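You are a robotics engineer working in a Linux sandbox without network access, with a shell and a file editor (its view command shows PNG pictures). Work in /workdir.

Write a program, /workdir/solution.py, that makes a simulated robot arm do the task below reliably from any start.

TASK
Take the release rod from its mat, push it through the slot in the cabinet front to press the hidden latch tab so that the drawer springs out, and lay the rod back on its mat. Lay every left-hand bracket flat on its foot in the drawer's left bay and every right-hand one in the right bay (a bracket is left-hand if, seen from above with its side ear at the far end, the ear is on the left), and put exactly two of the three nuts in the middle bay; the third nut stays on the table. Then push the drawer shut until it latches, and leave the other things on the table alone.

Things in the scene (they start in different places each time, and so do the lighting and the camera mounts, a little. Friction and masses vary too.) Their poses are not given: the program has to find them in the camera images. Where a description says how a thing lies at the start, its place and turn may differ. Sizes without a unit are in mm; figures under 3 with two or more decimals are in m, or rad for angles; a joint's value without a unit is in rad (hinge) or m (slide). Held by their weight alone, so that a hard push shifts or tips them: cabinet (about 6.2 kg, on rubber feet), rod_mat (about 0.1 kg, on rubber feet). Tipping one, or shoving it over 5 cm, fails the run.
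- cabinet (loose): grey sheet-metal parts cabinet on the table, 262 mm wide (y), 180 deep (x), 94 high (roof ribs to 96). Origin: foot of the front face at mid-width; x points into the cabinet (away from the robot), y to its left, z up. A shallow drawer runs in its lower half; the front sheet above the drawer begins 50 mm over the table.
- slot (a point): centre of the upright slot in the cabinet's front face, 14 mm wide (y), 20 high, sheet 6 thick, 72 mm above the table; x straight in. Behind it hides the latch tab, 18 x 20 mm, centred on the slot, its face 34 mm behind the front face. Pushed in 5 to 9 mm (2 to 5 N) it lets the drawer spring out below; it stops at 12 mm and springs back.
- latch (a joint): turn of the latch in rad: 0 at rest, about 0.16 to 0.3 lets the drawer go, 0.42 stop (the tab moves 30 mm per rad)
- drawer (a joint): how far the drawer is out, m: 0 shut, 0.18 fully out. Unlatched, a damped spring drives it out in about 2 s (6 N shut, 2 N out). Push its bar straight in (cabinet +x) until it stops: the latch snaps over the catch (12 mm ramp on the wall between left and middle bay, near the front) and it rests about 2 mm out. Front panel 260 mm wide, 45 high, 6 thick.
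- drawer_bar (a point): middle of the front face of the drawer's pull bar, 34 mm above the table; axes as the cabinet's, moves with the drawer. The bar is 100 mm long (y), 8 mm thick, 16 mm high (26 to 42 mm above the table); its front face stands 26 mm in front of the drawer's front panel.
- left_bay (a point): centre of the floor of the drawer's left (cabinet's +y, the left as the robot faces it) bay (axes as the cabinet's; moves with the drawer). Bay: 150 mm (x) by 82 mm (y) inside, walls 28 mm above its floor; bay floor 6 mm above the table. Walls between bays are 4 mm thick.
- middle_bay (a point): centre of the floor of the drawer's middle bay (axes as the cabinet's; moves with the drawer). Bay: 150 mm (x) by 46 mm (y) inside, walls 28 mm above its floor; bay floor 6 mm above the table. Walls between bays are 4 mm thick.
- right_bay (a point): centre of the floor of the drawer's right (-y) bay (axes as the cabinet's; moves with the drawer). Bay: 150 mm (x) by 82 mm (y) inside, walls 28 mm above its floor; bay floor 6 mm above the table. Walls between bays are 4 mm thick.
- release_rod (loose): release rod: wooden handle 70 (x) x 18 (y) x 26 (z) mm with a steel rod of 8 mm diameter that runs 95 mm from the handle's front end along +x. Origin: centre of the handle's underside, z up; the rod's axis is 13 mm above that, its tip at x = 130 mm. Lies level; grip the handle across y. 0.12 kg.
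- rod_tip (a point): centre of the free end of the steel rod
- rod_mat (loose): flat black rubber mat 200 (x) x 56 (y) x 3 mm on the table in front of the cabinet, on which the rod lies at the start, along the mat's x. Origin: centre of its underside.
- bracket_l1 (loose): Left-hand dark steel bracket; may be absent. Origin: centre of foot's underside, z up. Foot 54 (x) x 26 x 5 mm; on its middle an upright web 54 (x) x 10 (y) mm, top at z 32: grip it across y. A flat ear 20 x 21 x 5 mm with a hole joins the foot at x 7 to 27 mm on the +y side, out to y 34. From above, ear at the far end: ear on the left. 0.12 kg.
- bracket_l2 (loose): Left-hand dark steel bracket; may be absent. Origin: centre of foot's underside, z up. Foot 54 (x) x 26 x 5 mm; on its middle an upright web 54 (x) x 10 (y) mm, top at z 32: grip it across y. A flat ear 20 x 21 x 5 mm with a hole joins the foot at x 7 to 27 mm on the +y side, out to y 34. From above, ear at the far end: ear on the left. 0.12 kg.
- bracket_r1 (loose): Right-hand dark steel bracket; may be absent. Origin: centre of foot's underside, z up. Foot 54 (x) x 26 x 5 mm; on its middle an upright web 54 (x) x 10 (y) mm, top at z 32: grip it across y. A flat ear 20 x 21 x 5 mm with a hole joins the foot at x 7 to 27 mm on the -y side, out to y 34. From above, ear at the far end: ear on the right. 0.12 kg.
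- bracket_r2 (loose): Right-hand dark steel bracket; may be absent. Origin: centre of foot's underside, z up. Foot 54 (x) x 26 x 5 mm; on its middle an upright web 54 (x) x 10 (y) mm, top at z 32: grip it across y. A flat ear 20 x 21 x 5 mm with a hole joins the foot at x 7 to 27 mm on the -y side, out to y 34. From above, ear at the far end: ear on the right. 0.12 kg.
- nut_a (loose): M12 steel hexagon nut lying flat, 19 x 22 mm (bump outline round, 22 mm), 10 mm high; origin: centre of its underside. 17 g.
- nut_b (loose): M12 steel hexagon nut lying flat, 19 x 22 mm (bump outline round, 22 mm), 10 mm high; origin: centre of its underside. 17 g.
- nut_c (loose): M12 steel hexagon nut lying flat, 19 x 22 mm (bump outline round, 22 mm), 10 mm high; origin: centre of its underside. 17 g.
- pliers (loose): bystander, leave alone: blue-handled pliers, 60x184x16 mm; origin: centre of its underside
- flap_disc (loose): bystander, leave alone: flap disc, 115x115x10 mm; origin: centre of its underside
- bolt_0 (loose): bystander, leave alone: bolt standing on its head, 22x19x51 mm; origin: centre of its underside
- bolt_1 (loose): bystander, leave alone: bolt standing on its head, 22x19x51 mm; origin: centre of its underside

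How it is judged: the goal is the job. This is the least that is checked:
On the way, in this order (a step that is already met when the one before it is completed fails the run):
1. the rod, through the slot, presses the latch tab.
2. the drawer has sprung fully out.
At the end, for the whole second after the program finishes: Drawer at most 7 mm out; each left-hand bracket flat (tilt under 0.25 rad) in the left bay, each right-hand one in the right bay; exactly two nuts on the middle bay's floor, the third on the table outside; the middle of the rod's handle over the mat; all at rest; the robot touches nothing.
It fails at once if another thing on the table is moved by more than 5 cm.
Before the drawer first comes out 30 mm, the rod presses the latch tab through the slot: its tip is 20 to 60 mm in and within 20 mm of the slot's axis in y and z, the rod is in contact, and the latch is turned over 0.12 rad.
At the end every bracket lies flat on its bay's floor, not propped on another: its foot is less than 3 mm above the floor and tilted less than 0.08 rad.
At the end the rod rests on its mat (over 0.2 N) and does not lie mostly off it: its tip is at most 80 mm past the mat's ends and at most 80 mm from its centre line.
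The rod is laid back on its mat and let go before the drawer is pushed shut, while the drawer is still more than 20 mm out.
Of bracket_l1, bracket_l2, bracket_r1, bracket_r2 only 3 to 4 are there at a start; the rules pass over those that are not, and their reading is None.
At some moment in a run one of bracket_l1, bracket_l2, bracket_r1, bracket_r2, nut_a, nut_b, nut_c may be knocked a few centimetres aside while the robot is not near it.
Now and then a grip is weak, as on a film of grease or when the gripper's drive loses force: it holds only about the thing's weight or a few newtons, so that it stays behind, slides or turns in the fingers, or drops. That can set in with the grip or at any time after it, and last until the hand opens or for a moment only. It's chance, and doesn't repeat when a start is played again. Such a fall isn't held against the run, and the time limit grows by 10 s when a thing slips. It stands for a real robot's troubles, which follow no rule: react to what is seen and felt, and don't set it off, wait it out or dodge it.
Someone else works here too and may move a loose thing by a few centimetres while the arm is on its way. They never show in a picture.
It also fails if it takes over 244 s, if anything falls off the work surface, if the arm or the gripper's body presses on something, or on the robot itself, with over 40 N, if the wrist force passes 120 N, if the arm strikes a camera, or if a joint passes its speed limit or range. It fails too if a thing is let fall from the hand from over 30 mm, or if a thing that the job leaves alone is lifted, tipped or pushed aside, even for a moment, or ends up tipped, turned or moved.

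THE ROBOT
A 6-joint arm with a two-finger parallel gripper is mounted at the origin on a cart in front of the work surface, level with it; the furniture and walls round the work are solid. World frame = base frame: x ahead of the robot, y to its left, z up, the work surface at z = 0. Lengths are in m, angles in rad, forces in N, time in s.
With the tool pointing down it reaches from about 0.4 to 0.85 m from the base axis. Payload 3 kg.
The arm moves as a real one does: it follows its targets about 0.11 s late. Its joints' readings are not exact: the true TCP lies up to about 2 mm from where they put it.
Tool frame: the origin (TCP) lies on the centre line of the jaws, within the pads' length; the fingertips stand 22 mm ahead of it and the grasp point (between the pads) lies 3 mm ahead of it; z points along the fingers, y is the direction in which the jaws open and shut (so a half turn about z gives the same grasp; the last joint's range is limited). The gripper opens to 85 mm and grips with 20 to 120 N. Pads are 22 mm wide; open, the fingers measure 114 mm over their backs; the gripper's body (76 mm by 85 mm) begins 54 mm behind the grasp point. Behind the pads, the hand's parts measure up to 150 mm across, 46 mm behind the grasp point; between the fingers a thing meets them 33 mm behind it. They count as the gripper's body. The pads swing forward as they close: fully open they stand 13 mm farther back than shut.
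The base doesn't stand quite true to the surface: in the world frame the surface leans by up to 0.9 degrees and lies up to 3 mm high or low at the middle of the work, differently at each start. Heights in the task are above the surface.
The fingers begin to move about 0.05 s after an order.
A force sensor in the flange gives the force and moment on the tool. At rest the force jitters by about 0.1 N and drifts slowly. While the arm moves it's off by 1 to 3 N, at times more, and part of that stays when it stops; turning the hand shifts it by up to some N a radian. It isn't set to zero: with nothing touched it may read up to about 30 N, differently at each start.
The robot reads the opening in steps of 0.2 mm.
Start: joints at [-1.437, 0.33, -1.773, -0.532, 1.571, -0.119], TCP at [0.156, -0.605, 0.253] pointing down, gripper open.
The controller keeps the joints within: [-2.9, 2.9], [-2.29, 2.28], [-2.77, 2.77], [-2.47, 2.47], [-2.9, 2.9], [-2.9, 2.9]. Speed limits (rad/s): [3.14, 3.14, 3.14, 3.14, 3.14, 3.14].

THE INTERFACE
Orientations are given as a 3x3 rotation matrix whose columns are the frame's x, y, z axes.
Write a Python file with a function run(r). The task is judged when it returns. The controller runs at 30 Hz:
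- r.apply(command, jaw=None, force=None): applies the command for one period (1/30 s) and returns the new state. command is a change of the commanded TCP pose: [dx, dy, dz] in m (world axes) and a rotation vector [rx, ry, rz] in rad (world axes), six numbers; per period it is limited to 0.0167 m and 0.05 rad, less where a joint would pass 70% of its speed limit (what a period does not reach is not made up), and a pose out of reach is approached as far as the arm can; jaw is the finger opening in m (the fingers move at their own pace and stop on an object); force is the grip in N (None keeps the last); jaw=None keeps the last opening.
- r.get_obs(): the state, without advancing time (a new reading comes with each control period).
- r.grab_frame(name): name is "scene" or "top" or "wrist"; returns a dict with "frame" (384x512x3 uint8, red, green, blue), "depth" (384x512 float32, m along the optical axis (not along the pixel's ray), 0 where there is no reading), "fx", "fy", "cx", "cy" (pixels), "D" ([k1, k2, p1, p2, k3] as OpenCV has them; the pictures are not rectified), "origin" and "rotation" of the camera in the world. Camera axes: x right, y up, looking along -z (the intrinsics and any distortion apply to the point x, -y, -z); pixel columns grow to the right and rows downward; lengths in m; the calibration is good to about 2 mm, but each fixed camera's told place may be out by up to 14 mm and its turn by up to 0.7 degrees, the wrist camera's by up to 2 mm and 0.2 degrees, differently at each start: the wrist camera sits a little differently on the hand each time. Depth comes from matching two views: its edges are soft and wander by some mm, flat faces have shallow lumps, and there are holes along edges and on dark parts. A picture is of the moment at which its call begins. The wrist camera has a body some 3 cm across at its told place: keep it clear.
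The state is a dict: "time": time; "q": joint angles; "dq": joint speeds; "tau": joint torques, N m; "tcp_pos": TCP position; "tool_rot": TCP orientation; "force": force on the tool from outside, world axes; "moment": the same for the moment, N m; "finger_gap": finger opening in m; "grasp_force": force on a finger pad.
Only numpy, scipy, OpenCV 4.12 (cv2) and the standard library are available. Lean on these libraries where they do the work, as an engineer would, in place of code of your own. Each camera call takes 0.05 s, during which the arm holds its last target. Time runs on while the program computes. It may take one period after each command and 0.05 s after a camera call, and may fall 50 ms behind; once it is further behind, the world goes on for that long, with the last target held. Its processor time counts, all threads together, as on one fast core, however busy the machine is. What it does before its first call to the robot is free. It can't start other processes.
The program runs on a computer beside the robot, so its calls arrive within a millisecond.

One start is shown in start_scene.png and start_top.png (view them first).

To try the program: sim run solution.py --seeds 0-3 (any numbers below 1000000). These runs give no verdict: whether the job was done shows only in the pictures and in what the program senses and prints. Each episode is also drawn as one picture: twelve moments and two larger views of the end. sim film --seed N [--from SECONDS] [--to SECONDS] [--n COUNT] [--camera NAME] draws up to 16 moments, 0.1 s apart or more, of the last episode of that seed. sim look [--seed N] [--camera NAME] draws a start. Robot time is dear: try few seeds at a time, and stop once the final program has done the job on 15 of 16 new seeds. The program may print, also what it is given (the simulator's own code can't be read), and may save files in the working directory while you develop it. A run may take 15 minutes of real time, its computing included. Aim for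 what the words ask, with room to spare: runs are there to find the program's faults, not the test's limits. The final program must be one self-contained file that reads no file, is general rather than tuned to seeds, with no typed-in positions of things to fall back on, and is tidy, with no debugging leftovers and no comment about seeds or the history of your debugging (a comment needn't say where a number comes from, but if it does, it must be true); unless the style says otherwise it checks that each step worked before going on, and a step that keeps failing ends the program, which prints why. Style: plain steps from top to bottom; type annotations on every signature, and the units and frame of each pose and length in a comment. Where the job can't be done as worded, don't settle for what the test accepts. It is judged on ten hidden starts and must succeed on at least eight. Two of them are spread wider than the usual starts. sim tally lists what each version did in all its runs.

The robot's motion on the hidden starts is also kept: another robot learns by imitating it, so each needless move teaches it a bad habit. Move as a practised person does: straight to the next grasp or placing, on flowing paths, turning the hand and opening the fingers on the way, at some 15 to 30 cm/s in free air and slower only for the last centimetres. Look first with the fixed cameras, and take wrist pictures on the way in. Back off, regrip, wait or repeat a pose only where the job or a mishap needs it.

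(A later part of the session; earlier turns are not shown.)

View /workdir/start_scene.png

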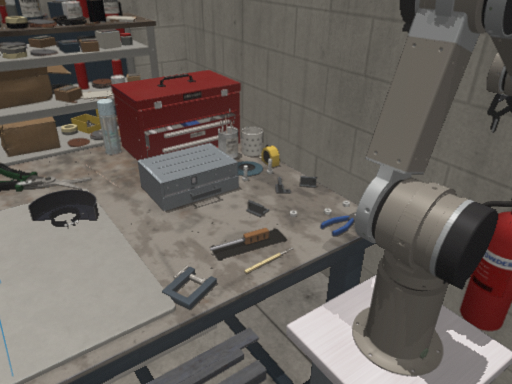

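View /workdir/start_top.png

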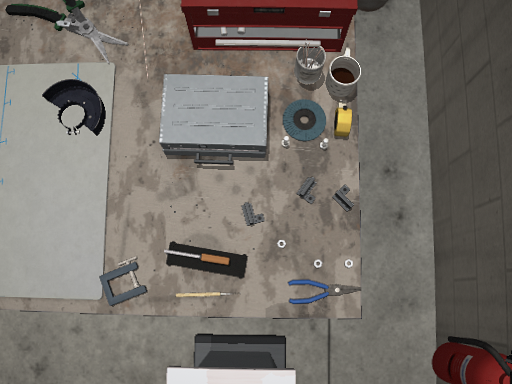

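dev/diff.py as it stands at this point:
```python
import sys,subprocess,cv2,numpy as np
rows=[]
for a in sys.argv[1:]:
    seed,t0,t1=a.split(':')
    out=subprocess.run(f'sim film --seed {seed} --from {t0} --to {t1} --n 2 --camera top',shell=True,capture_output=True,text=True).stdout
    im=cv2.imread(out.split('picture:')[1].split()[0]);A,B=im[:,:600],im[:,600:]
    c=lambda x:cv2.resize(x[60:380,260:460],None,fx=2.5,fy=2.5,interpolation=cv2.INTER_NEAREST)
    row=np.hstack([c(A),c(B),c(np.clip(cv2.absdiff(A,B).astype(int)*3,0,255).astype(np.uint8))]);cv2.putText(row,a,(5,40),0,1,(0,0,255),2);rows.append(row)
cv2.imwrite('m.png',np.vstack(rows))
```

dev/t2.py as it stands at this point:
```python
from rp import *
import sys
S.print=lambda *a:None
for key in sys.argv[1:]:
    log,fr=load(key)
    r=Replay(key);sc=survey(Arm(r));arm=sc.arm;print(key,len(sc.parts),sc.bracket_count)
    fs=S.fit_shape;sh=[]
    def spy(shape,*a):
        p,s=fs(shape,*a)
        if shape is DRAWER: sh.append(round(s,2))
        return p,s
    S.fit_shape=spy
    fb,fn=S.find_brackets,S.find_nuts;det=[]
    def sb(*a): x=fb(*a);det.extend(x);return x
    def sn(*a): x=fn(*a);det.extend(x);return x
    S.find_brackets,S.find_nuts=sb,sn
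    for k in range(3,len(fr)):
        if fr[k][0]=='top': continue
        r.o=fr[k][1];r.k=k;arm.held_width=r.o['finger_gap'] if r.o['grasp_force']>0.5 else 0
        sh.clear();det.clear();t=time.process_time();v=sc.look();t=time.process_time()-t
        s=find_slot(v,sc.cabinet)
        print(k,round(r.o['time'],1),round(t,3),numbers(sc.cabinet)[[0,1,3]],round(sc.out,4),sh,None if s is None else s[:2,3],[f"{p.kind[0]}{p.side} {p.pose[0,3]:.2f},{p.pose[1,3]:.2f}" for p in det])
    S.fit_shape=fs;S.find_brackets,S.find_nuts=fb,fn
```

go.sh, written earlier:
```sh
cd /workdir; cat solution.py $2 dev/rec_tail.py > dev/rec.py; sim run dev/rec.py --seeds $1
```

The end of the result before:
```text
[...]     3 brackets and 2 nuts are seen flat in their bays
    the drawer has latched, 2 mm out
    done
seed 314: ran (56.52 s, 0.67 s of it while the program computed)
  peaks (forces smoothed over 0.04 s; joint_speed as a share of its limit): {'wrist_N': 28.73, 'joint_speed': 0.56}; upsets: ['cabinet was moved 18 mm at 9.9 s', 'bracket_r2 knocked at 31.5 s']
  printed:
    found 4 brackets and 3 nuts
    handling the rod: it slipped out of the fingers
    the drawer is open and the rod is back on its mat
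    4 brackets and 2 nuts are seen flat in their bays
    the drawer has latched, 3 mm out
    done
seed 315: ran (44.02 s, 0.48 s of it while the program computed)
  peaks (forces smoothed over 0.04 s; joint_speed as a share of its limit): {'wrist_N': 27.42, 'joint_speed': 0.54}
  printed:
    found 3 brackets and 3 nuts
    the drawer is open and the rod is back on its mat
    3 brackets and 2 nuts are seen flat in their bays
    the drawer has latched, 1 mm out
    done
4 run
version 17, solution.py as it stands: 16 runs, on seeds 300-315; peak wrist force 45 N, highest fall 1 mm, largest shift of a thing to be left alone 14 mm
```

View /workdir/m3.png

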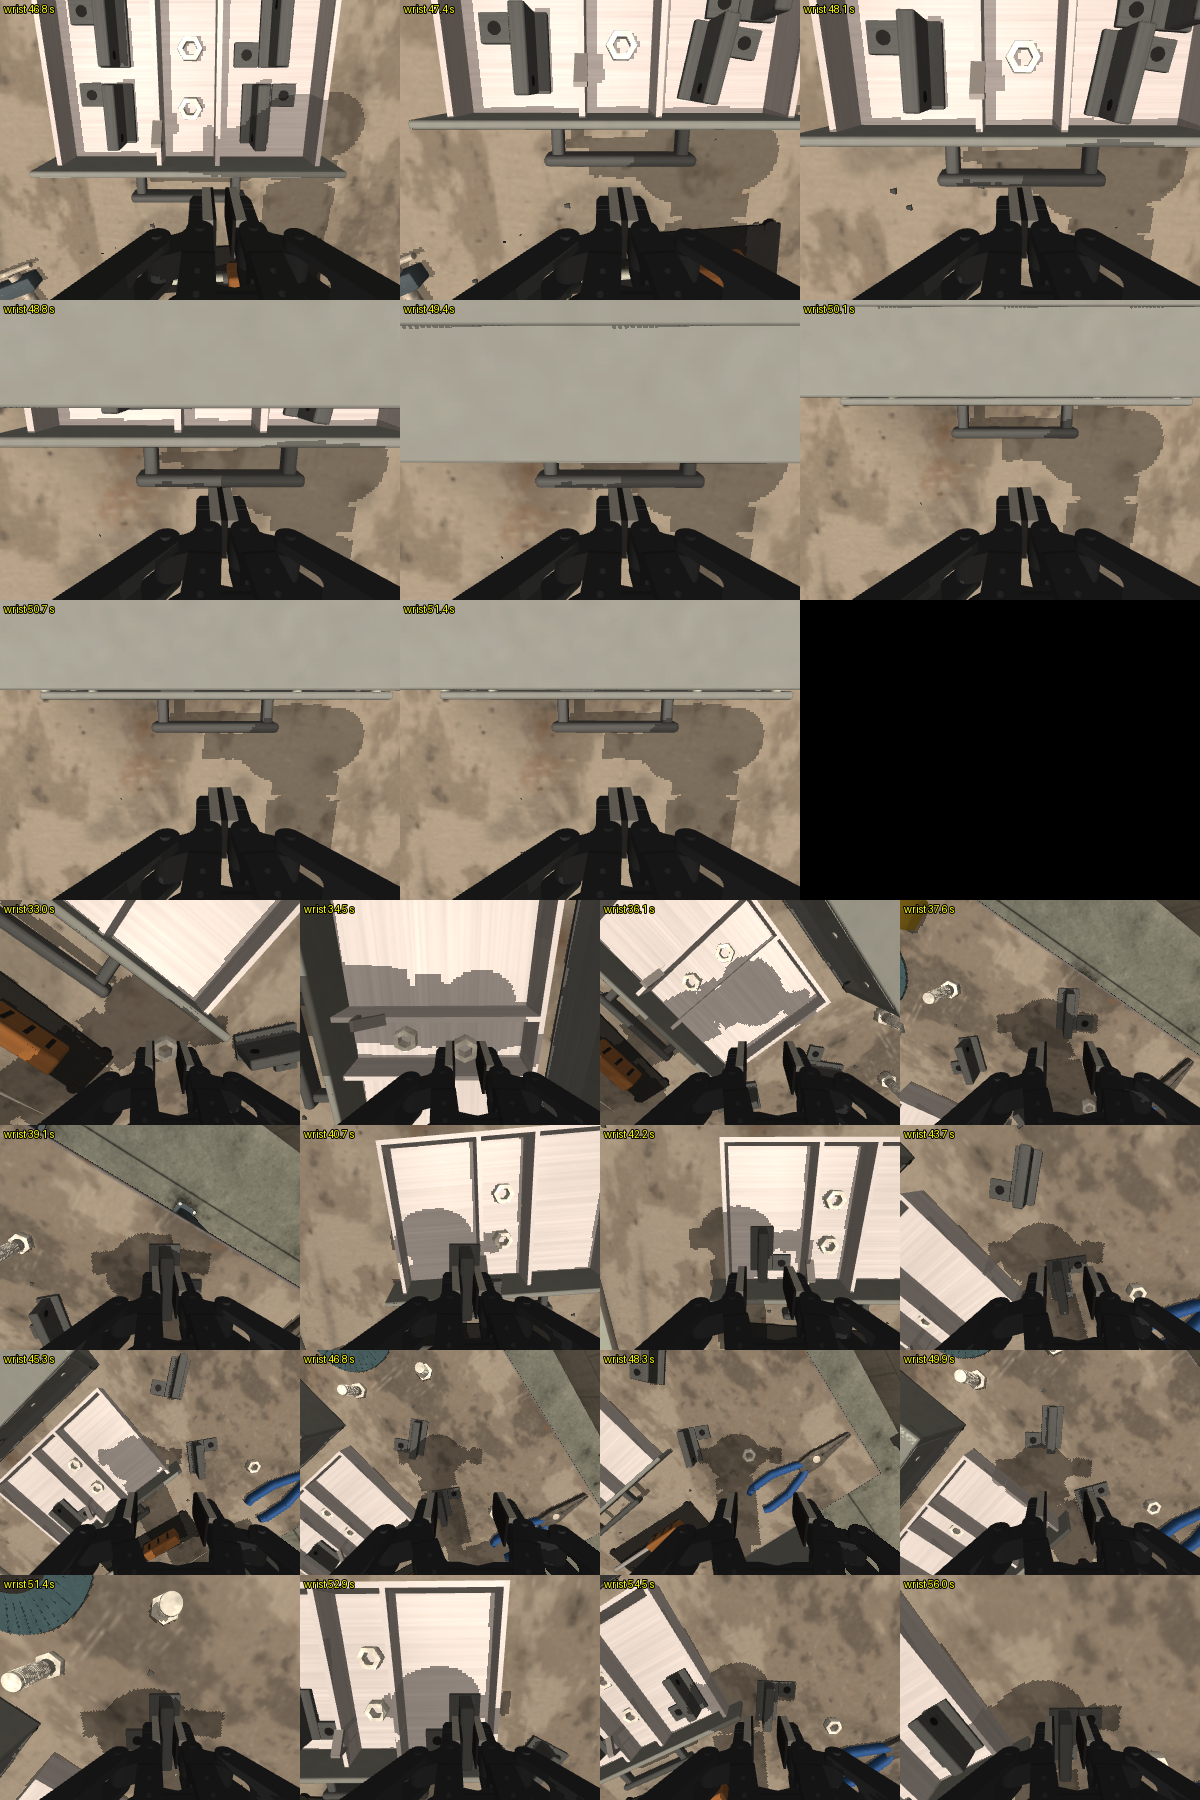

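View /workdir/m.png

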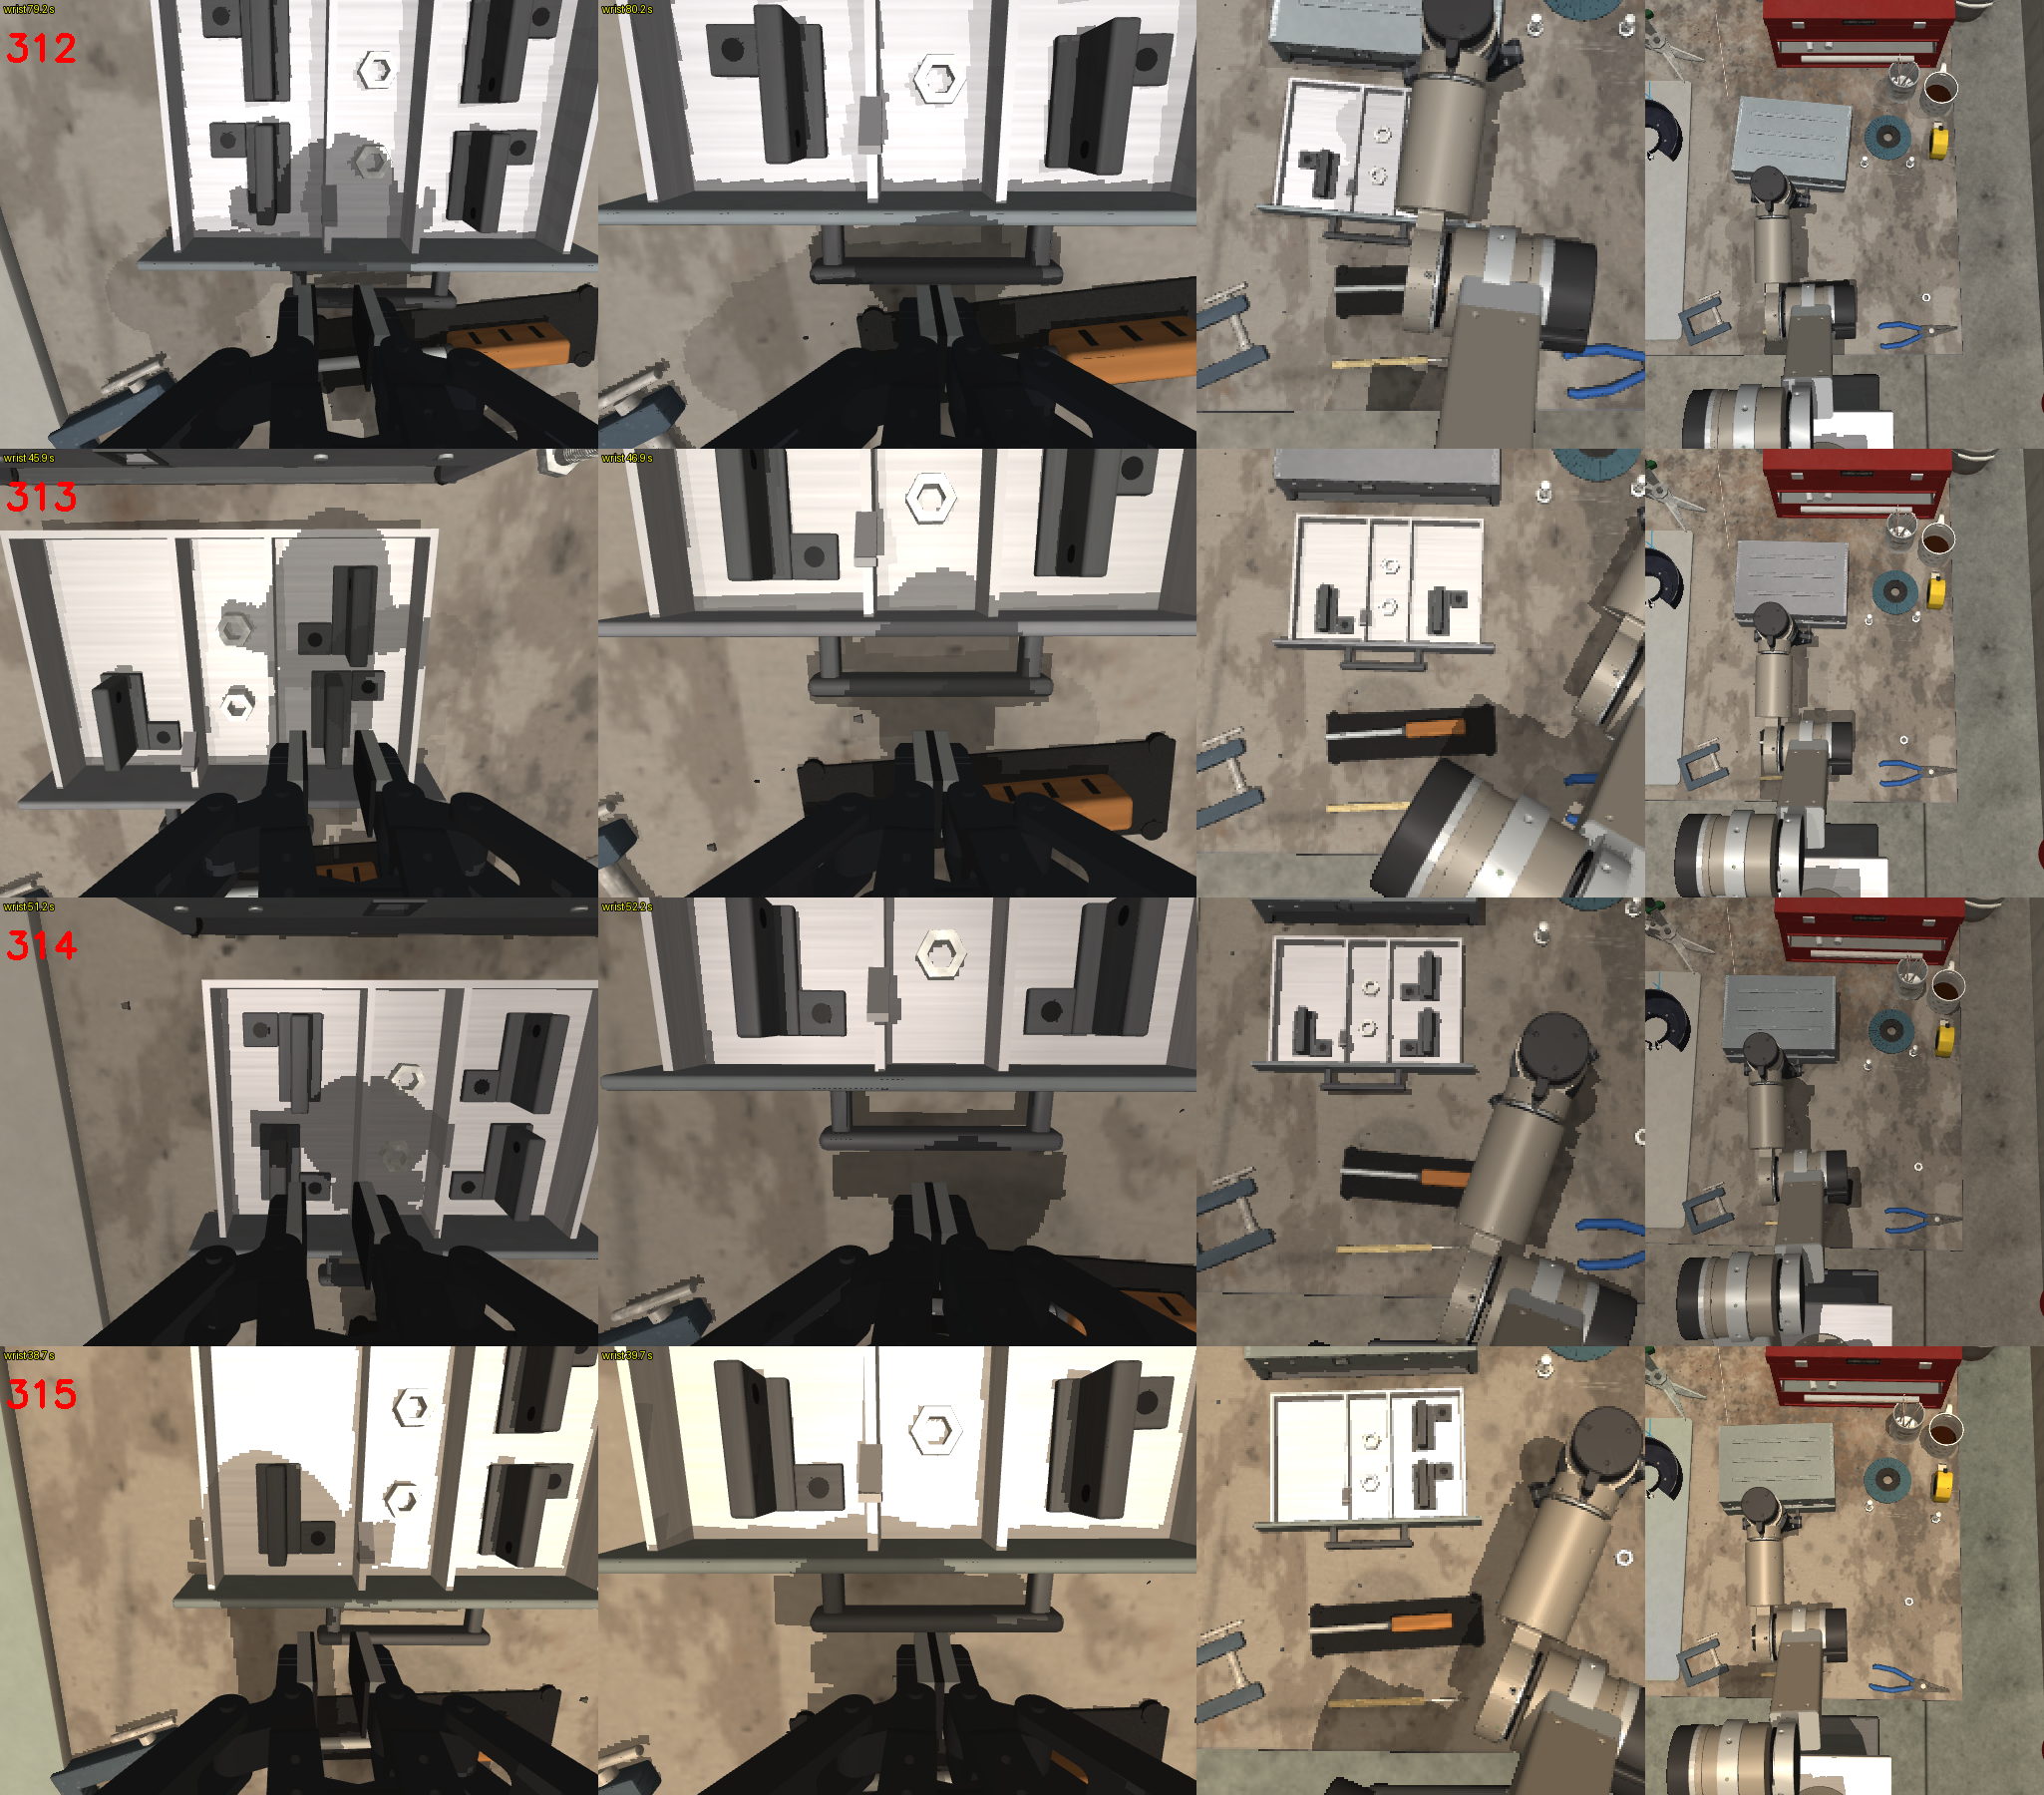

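```bash
cd /workdir && sed -n '/seed 312: ran/,/done/p' dev/last.txt | tail -16; python3 dev/diff.py 314:0:31.3 314:0:32.4 312:0:84; cp m.png m2.png;  python3 - <<'E'
import subprocess,cv2,numpy as np
def film(seed,t0,t1,n,cam):
    out=subprocess.run(f'sim film --seed {seed} --from {t0} --to {t1} --n {n} --camera {cam}',shell=True,capture_output=True,text=True).stdout
    return cv2.imread(out.split('picture:')[1].split()[0])
cv2.imwrite('m3.png',np.vstack([film(312,16,40,16,'wrist'),film(312,41.5,71,16,'wrist')]))
E
```

View /workdir/m2.png

View /workdir/m3.png

```text
    set a nut down in the middle bay
    set a nut down in the middle bay
    set a bracket down in the right bay
    set a bracket down in the left bay
    set a bracket down in the right bay
    set a bracket down in the right bay
    set a bracket down on the table
    set a bracket down in the right bay
    a nut wasn't found again; going on with the parts that are in sight
    set a bracket down in the right bay
    stowing a bracket: it isn't where it was
    a bracket wasn't found again; going on with the parts that are in sight
    set a bracket down in the left bay
    4 brackets and 2 nuts are seen flat in their bays
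    the drawer has latched, 1 mm out
    done
```

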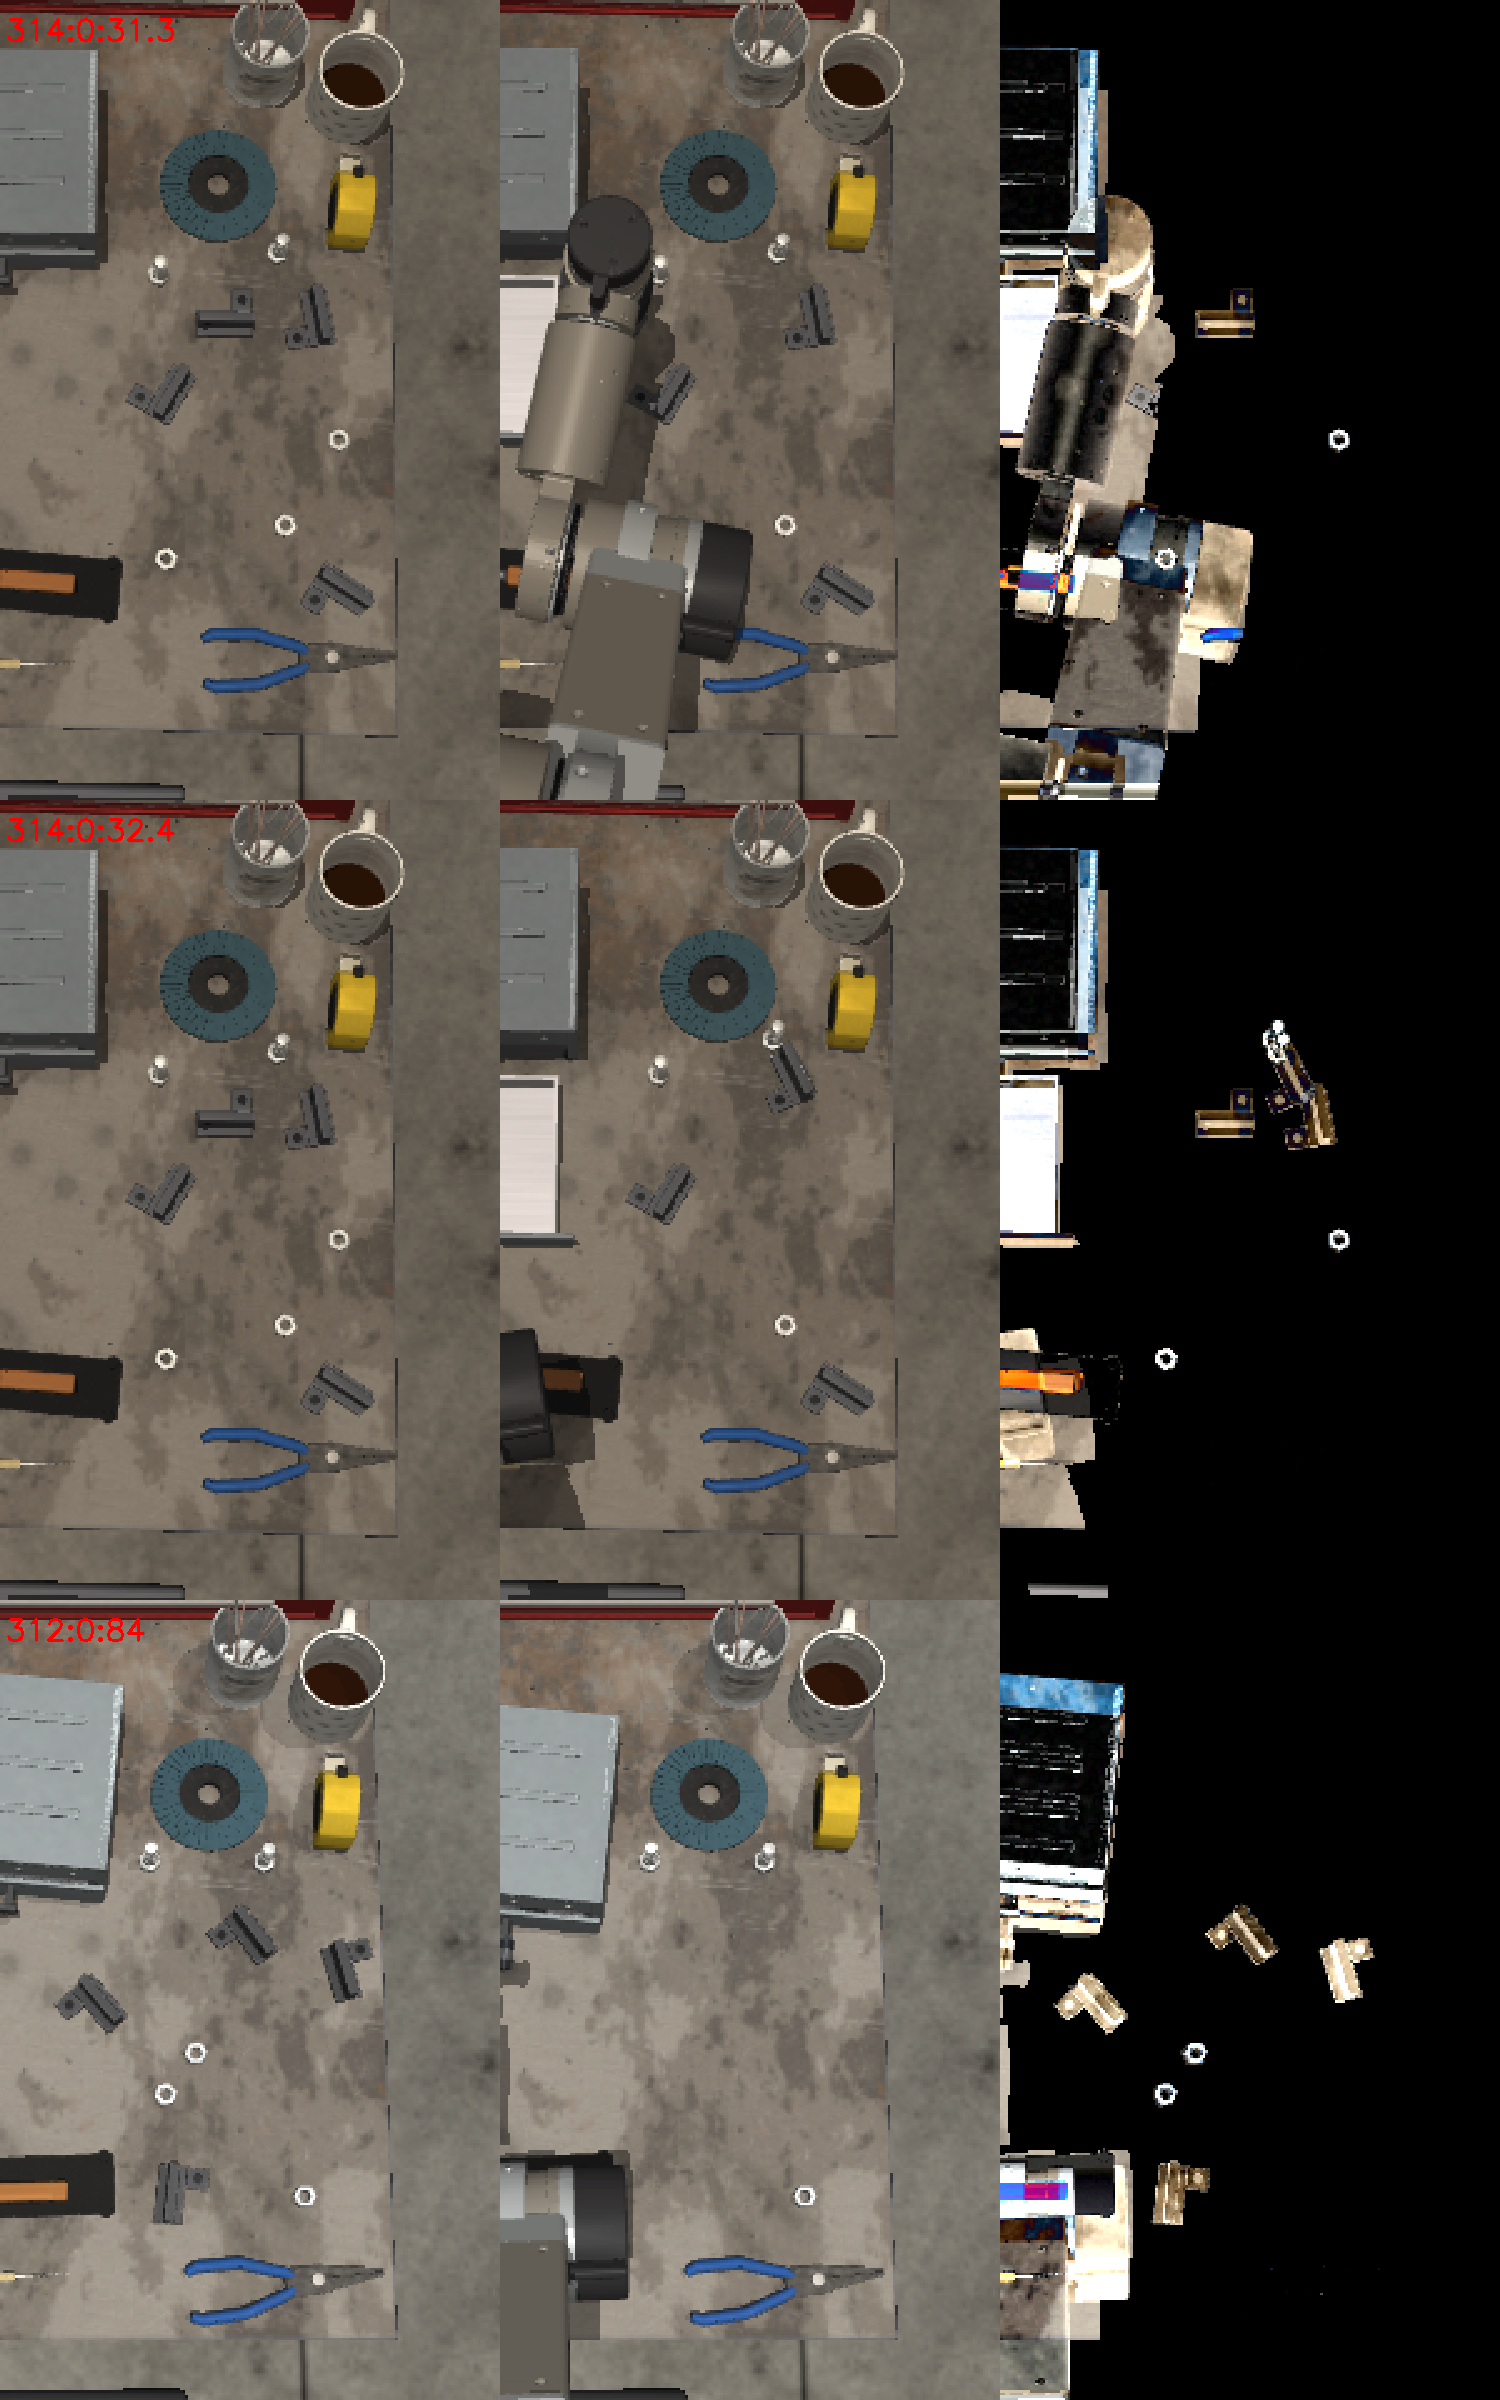

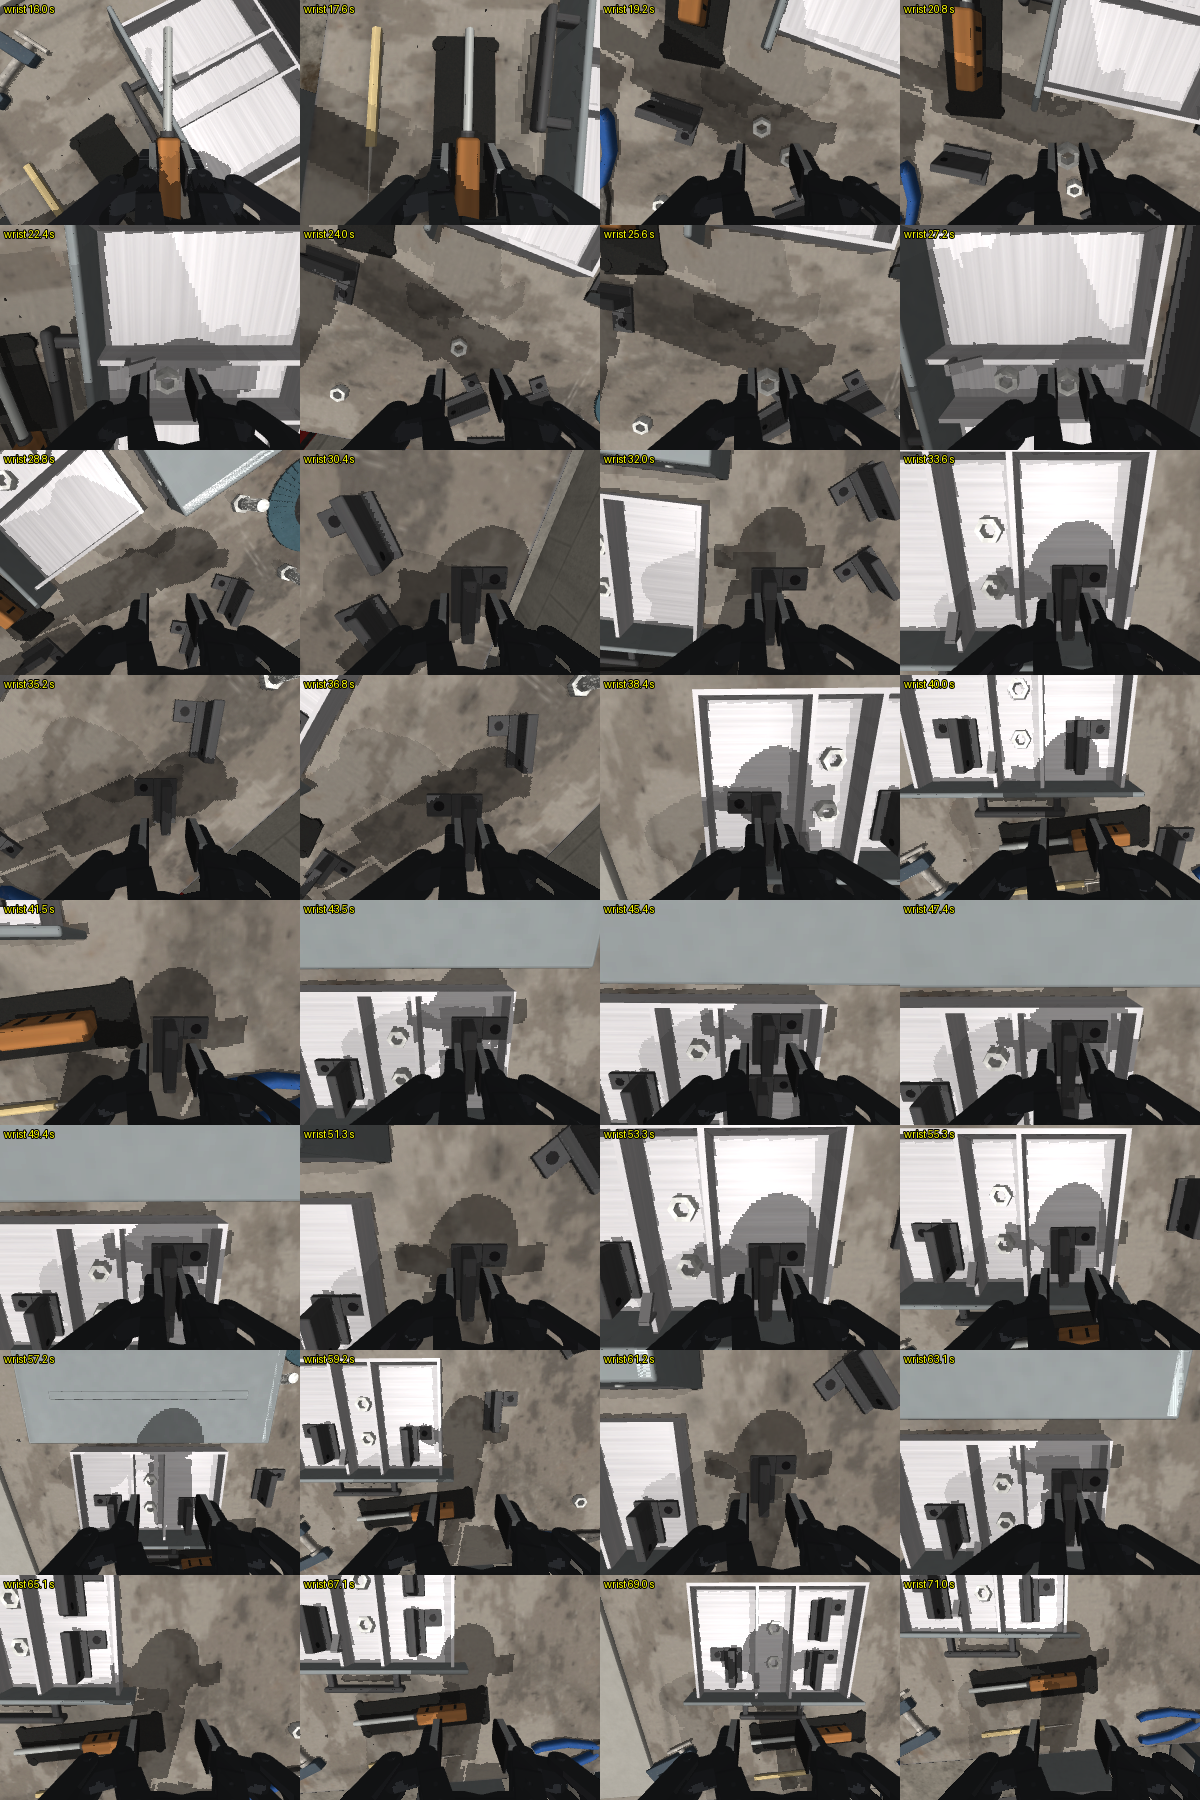

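```bash
cd /workdir/dev && cp ../solution.py v17.py && bash go.sh 312 | tee o.txt | cut -c1-200; python3 t2.py $(sed -n 's/.*record //p' o.txt) | cut -c1-190
```

```text
seed 312: ran (60.35 s, 0.63 s of it while the program computed)
  peaks (forces smoothed over 0.04 s; joint_speed as a share of its limit): {'wrist_N': 7.15, 'joint_speed': 0.57}; upsets: ['cabinet was moved 31 mm at 3.4 s', 'bracket_r1 knocked at 20.1 s']
  printed:
    [2.5] found 4 brackets and 3 nuts
    [2.5] survey [('b', -1, True, 0.411, -0.116), ('n', 0, True, 0.407, -0.24), ('n', 0, True, 0.505, -0.113), ('n', 0, True, 0.542, -0.142), ('b', 1, True, 0.591, -0.053), ('b', 1, True, 0.655, -0.19
    [6.4] moved a bracket out of the drawer's way
    [16.5] the drawer is open and the rod is back on its mat
    [21.3] set a nut down in the middle bay
    [26.4] set a nut down in the middle bay
    [32.4] set a bracket down in the right bay
    [37.6] set a bracket down in the left bay
    [42.9] set a bracket down in the right bay
    [46.0] set a bracket down in the right bay
    [49.1] set a bracket down in the right bay
    [52.3] set a bracket down in the right bay
    [55.4] set a bracket down in the right bay
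    [58.5] set a bracket down in the right bay
    [58.5] stopped: a bracket isn't in its place after 6 tries
    record 58772
seed 312 drawn, picture: /workdir/pics/film_60_312.png
1 run
58772 7 4
3 3.2 0.014 [ 0.7073  0.0777 -0.103 ] 0.002 [] None ['b1 0.59,-0.05', 'b1 0.66,-0.19', 'n0 0.54,-0.14']
4 3.6 0.013 [ 0.68    0.0806 -0.103 ] 0.002 [] None ['b1 0.59,-0.05']
5 5.3 0.011 [ 0.68    0.0806 -0.103 ] 0.002 [] None ['b1 0.66,-0.19']
6 7.8 0.009 [ 0.68    0.0806 -0.103 ] 0.002 [] None []
7 8.2 0.009 [ 0.68    0.0806 -0.103 ] 0.002 [] None []
8 10.9 0.021 [ 0.6782  0.0762 -0.104 ] 0.0016 [0.97] [0.6809 0.1016] []
9 11.6 0.02 [ 0.6781  0.0782 -0.1033] 0.0017 [0.96] [0.6806 0.1021] []
10 13.9 0.021 [ 0.6779  0.0775 -0.1017] 0.1302 [1.0] [0.6805 0.1023] []
11 15.3 0.019 [ 0.678   0.0782 -0.1048] 0.1787 [0.91] None []
12 17.6 0.012 [ 0.6776  0.0782 -0.1048] 0.1787 [] None ['b-1 0.41,-0.11', 'n0 0.50,-0.11']
13 18.0 0.013 [ 0.6776  0.0782 -0.1048] 0.1787 [] None ['b-1 0.41,-0.11', 'b1 0.60,-0.13', 'n0 0.50,-0.11']
14 20.2 0.019 [ 0.6778  0.0795 -0.1021] 0.1787 [0.93] None []
15 22.6 0.012 [ 0.6778  0.0795 -0.1021] 0.1787 [] None ['n0 0.41,-0.24']
16 23.0 0.013 [ 0.6778  0.0795 -0.1021] 0.1787 [] None ['b1 0.60,-0.13', 'n0 0.41,-0.24', 'n0 0.54,-0.14']
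17 25.1 0.027 [ 0.6797  0.0796 -0.102 ] 0.18 [0.97] None ['n0 0.55,0.09']
18 25.4 0.027 [ 0.6794  0.0799 -0.1012] 0.18 [0.94] None ['n0 0.55,0.09']
19 28.3 0.014 [ 0.6794  0.0799 -0.1012] 0.18 [] None ['b1 0.61,-0.13', 'b1 0.66,-0.20']
20 28.7 0.013 [ 0.6794  0.0799 -0.1012] 0.18 [] None ['b-1 0.62,-0.28', 'b1 0.66,-0.20']
21 31.3 0.026 [ 0.6789  0.0775 -0.0991] 0.18 [0.95] None ['n0 0.55,0.09', 'n0 0.60,0.08']
22 33.7 0.015 [ 0.6789  0.0775 -0.0991] 0.18 [] None ['b-1 0.39,-0.08', 'b-1 0.54,0.03', 'b1 0.66,-0.19']
23 34.1 0.014 [ 0.6789  0.0775 -0.0991] 0.18 [] None ['b1 0.60,-0.13', 'b1 0.66,-0.19']
24 36.5 0.02 [ 0.6789  0.0774 -0.1001] 0.18 [0.88] None ['b-1 0.54,0.03', 'n0 0.60,0.08']
25 39.1 0.021 [ 0.6782  0.0761 -0.1043] 0.18 [0.75] None []
26 39.5 0.013 [ 0.6793  0.0759 -0.1043] 0.18 [] None ['b-1 0.39,-0.09']
27 41.5 0.023 [ 0.6788  0.077  -0.1012] 0.18 [0.84] None ['b-1 0.54,0.03', 'n0 0.55,0.09', 'n0 0.60,0.08']
28 41.8 0.024 [ 0.6786  0.0773 -0.1024] 0.1798 [0.73] None ['b0 0.54,0.03', 'b0 0.55,0.15', 'n0 0.55,0.09', 'n0 0.60,0.08']
29 43.3 0.022 [ 0.6787  0.0777 -0.1027] 0.1798 [0.64] None ['b-1 0.60,0.02', 'n0 0.60,0.08']
30 43.7 0.024 [ 0.6787  0.0776 -0.1015] 0.1798 [0.7] None ['b-1 0.54,0.03', 'b1 0.55,0.15', 'b-1 0.60,0.02', 'n0 0.60,0.08']
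31 44.9 0.019 [ 0.6787  0.0778 -0.1045] 0.1798 [0.71] None ['n0 0.60,0.08']
32 44.9 0.019 [ 0.6787  0.0777 -0.104 ] 0.1798 [0.68] None ['n0 0.60,0.08']
33 46.4 0.022 [ 0.6787  0.0776 -0.1046] 0.1798 [0.65] None ['b1 0.55,0.15', 'b-1 0.60,0.02', 'n0 0.60,0.08']
34 46.8 0.024 [ 0.6787  0.0776 -0.1009] 0.1798 [0.72] None ['b-1 0.54,0.03', 'b1 0.55,0.15', 'b-1 0.60,0.02', 'n0 0.55,0.09', 'n0 0.60,0.08']
35 48.0 0.02 [ 0.6787  0.0778 -0.1049] 0.1798 [0.66] None ['n0 0.60,0.08']
36 48.1 0.017 [ 0.6787  0.0776 -0.1057] 0.1798 [0.65] None ['n0 0.60,0.08']
37 49.5 0.023 [ 0.6787  0.0779 -0.1009] 0.1798 [0.67] None ['b-1 0.60,0.02', 'n0 0.60,0.08']
38 49.9 0.023 [ 0.6787  0.0777 -0.1011] 0.1798 [0.7] None ['b-1 0.54,0.03', 'b1 0.55,0.15', 'b-1 0.60,0.02', 'n0 0.55,0.09', 'n0 0.60,0.08']
39 51.1 0.019 [ 0.6787  0.0777 -0.1045] 0.1798 [0.67] None ['n0 0.60,0.08']
40 51.2 0.018 [ 0.6787  0.0777 -0.1037] 0.1798 [0.69] None ['n0 0.60,0.08']
41 52.7 0.023 [ 0.6787  0.0778 -0.1015] 0.1798 [0.67] None ['b1 0.55,0.15', 'b-1 0.60,0.02', 'n0 0.60,0.08']
42 53.1 0.023 [ 0.6787  0.0777 -0.1018] 0.1798 [0.72] None ['b-1 0.54,0.03', 'b1 0.55,0.15', 'b-1 0.60,0.02', 'n0 0.55,0.09', 'n0 0.60,0.08']
43 54.2 0.018 [ 0.6787  0.0778 -0.1043] 0.1798 [0.66] None ['n0 0.60,0.08']
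44 54.3 0.025 [ 0.6787  0.0777 -0.1042] 0.1798 [0.7] None ['n0 0.60,0.08']
45 55.8 0.028 [ 0.6787  0.0778 -0.1017] 0.1798 [0.66] None ['b1 0.55,0.15', 'b-1 0.60,0.02', 'n0 0.60,0.08']
46 56.2 0.028 [ 0.6787  0.0776 -0.102 ] 0.1798 [0.71] None ['b-1 0.54,0.03', 'b1 0.55,0.15', 'b-1 0.60,0.02', 'n0 0.55,0.09', 'n0 0.60,0.08']
47 57.4 0.02 [ 0.6787  0.0777 -0.1043] 0.1798 [0.66] None ['n0 0.60,0.08']
48 57.5 0.019 [ 0.6787  0.0778 -0.1027] 0.1798 [0.67] None ['n0 0.60,0.08']
```

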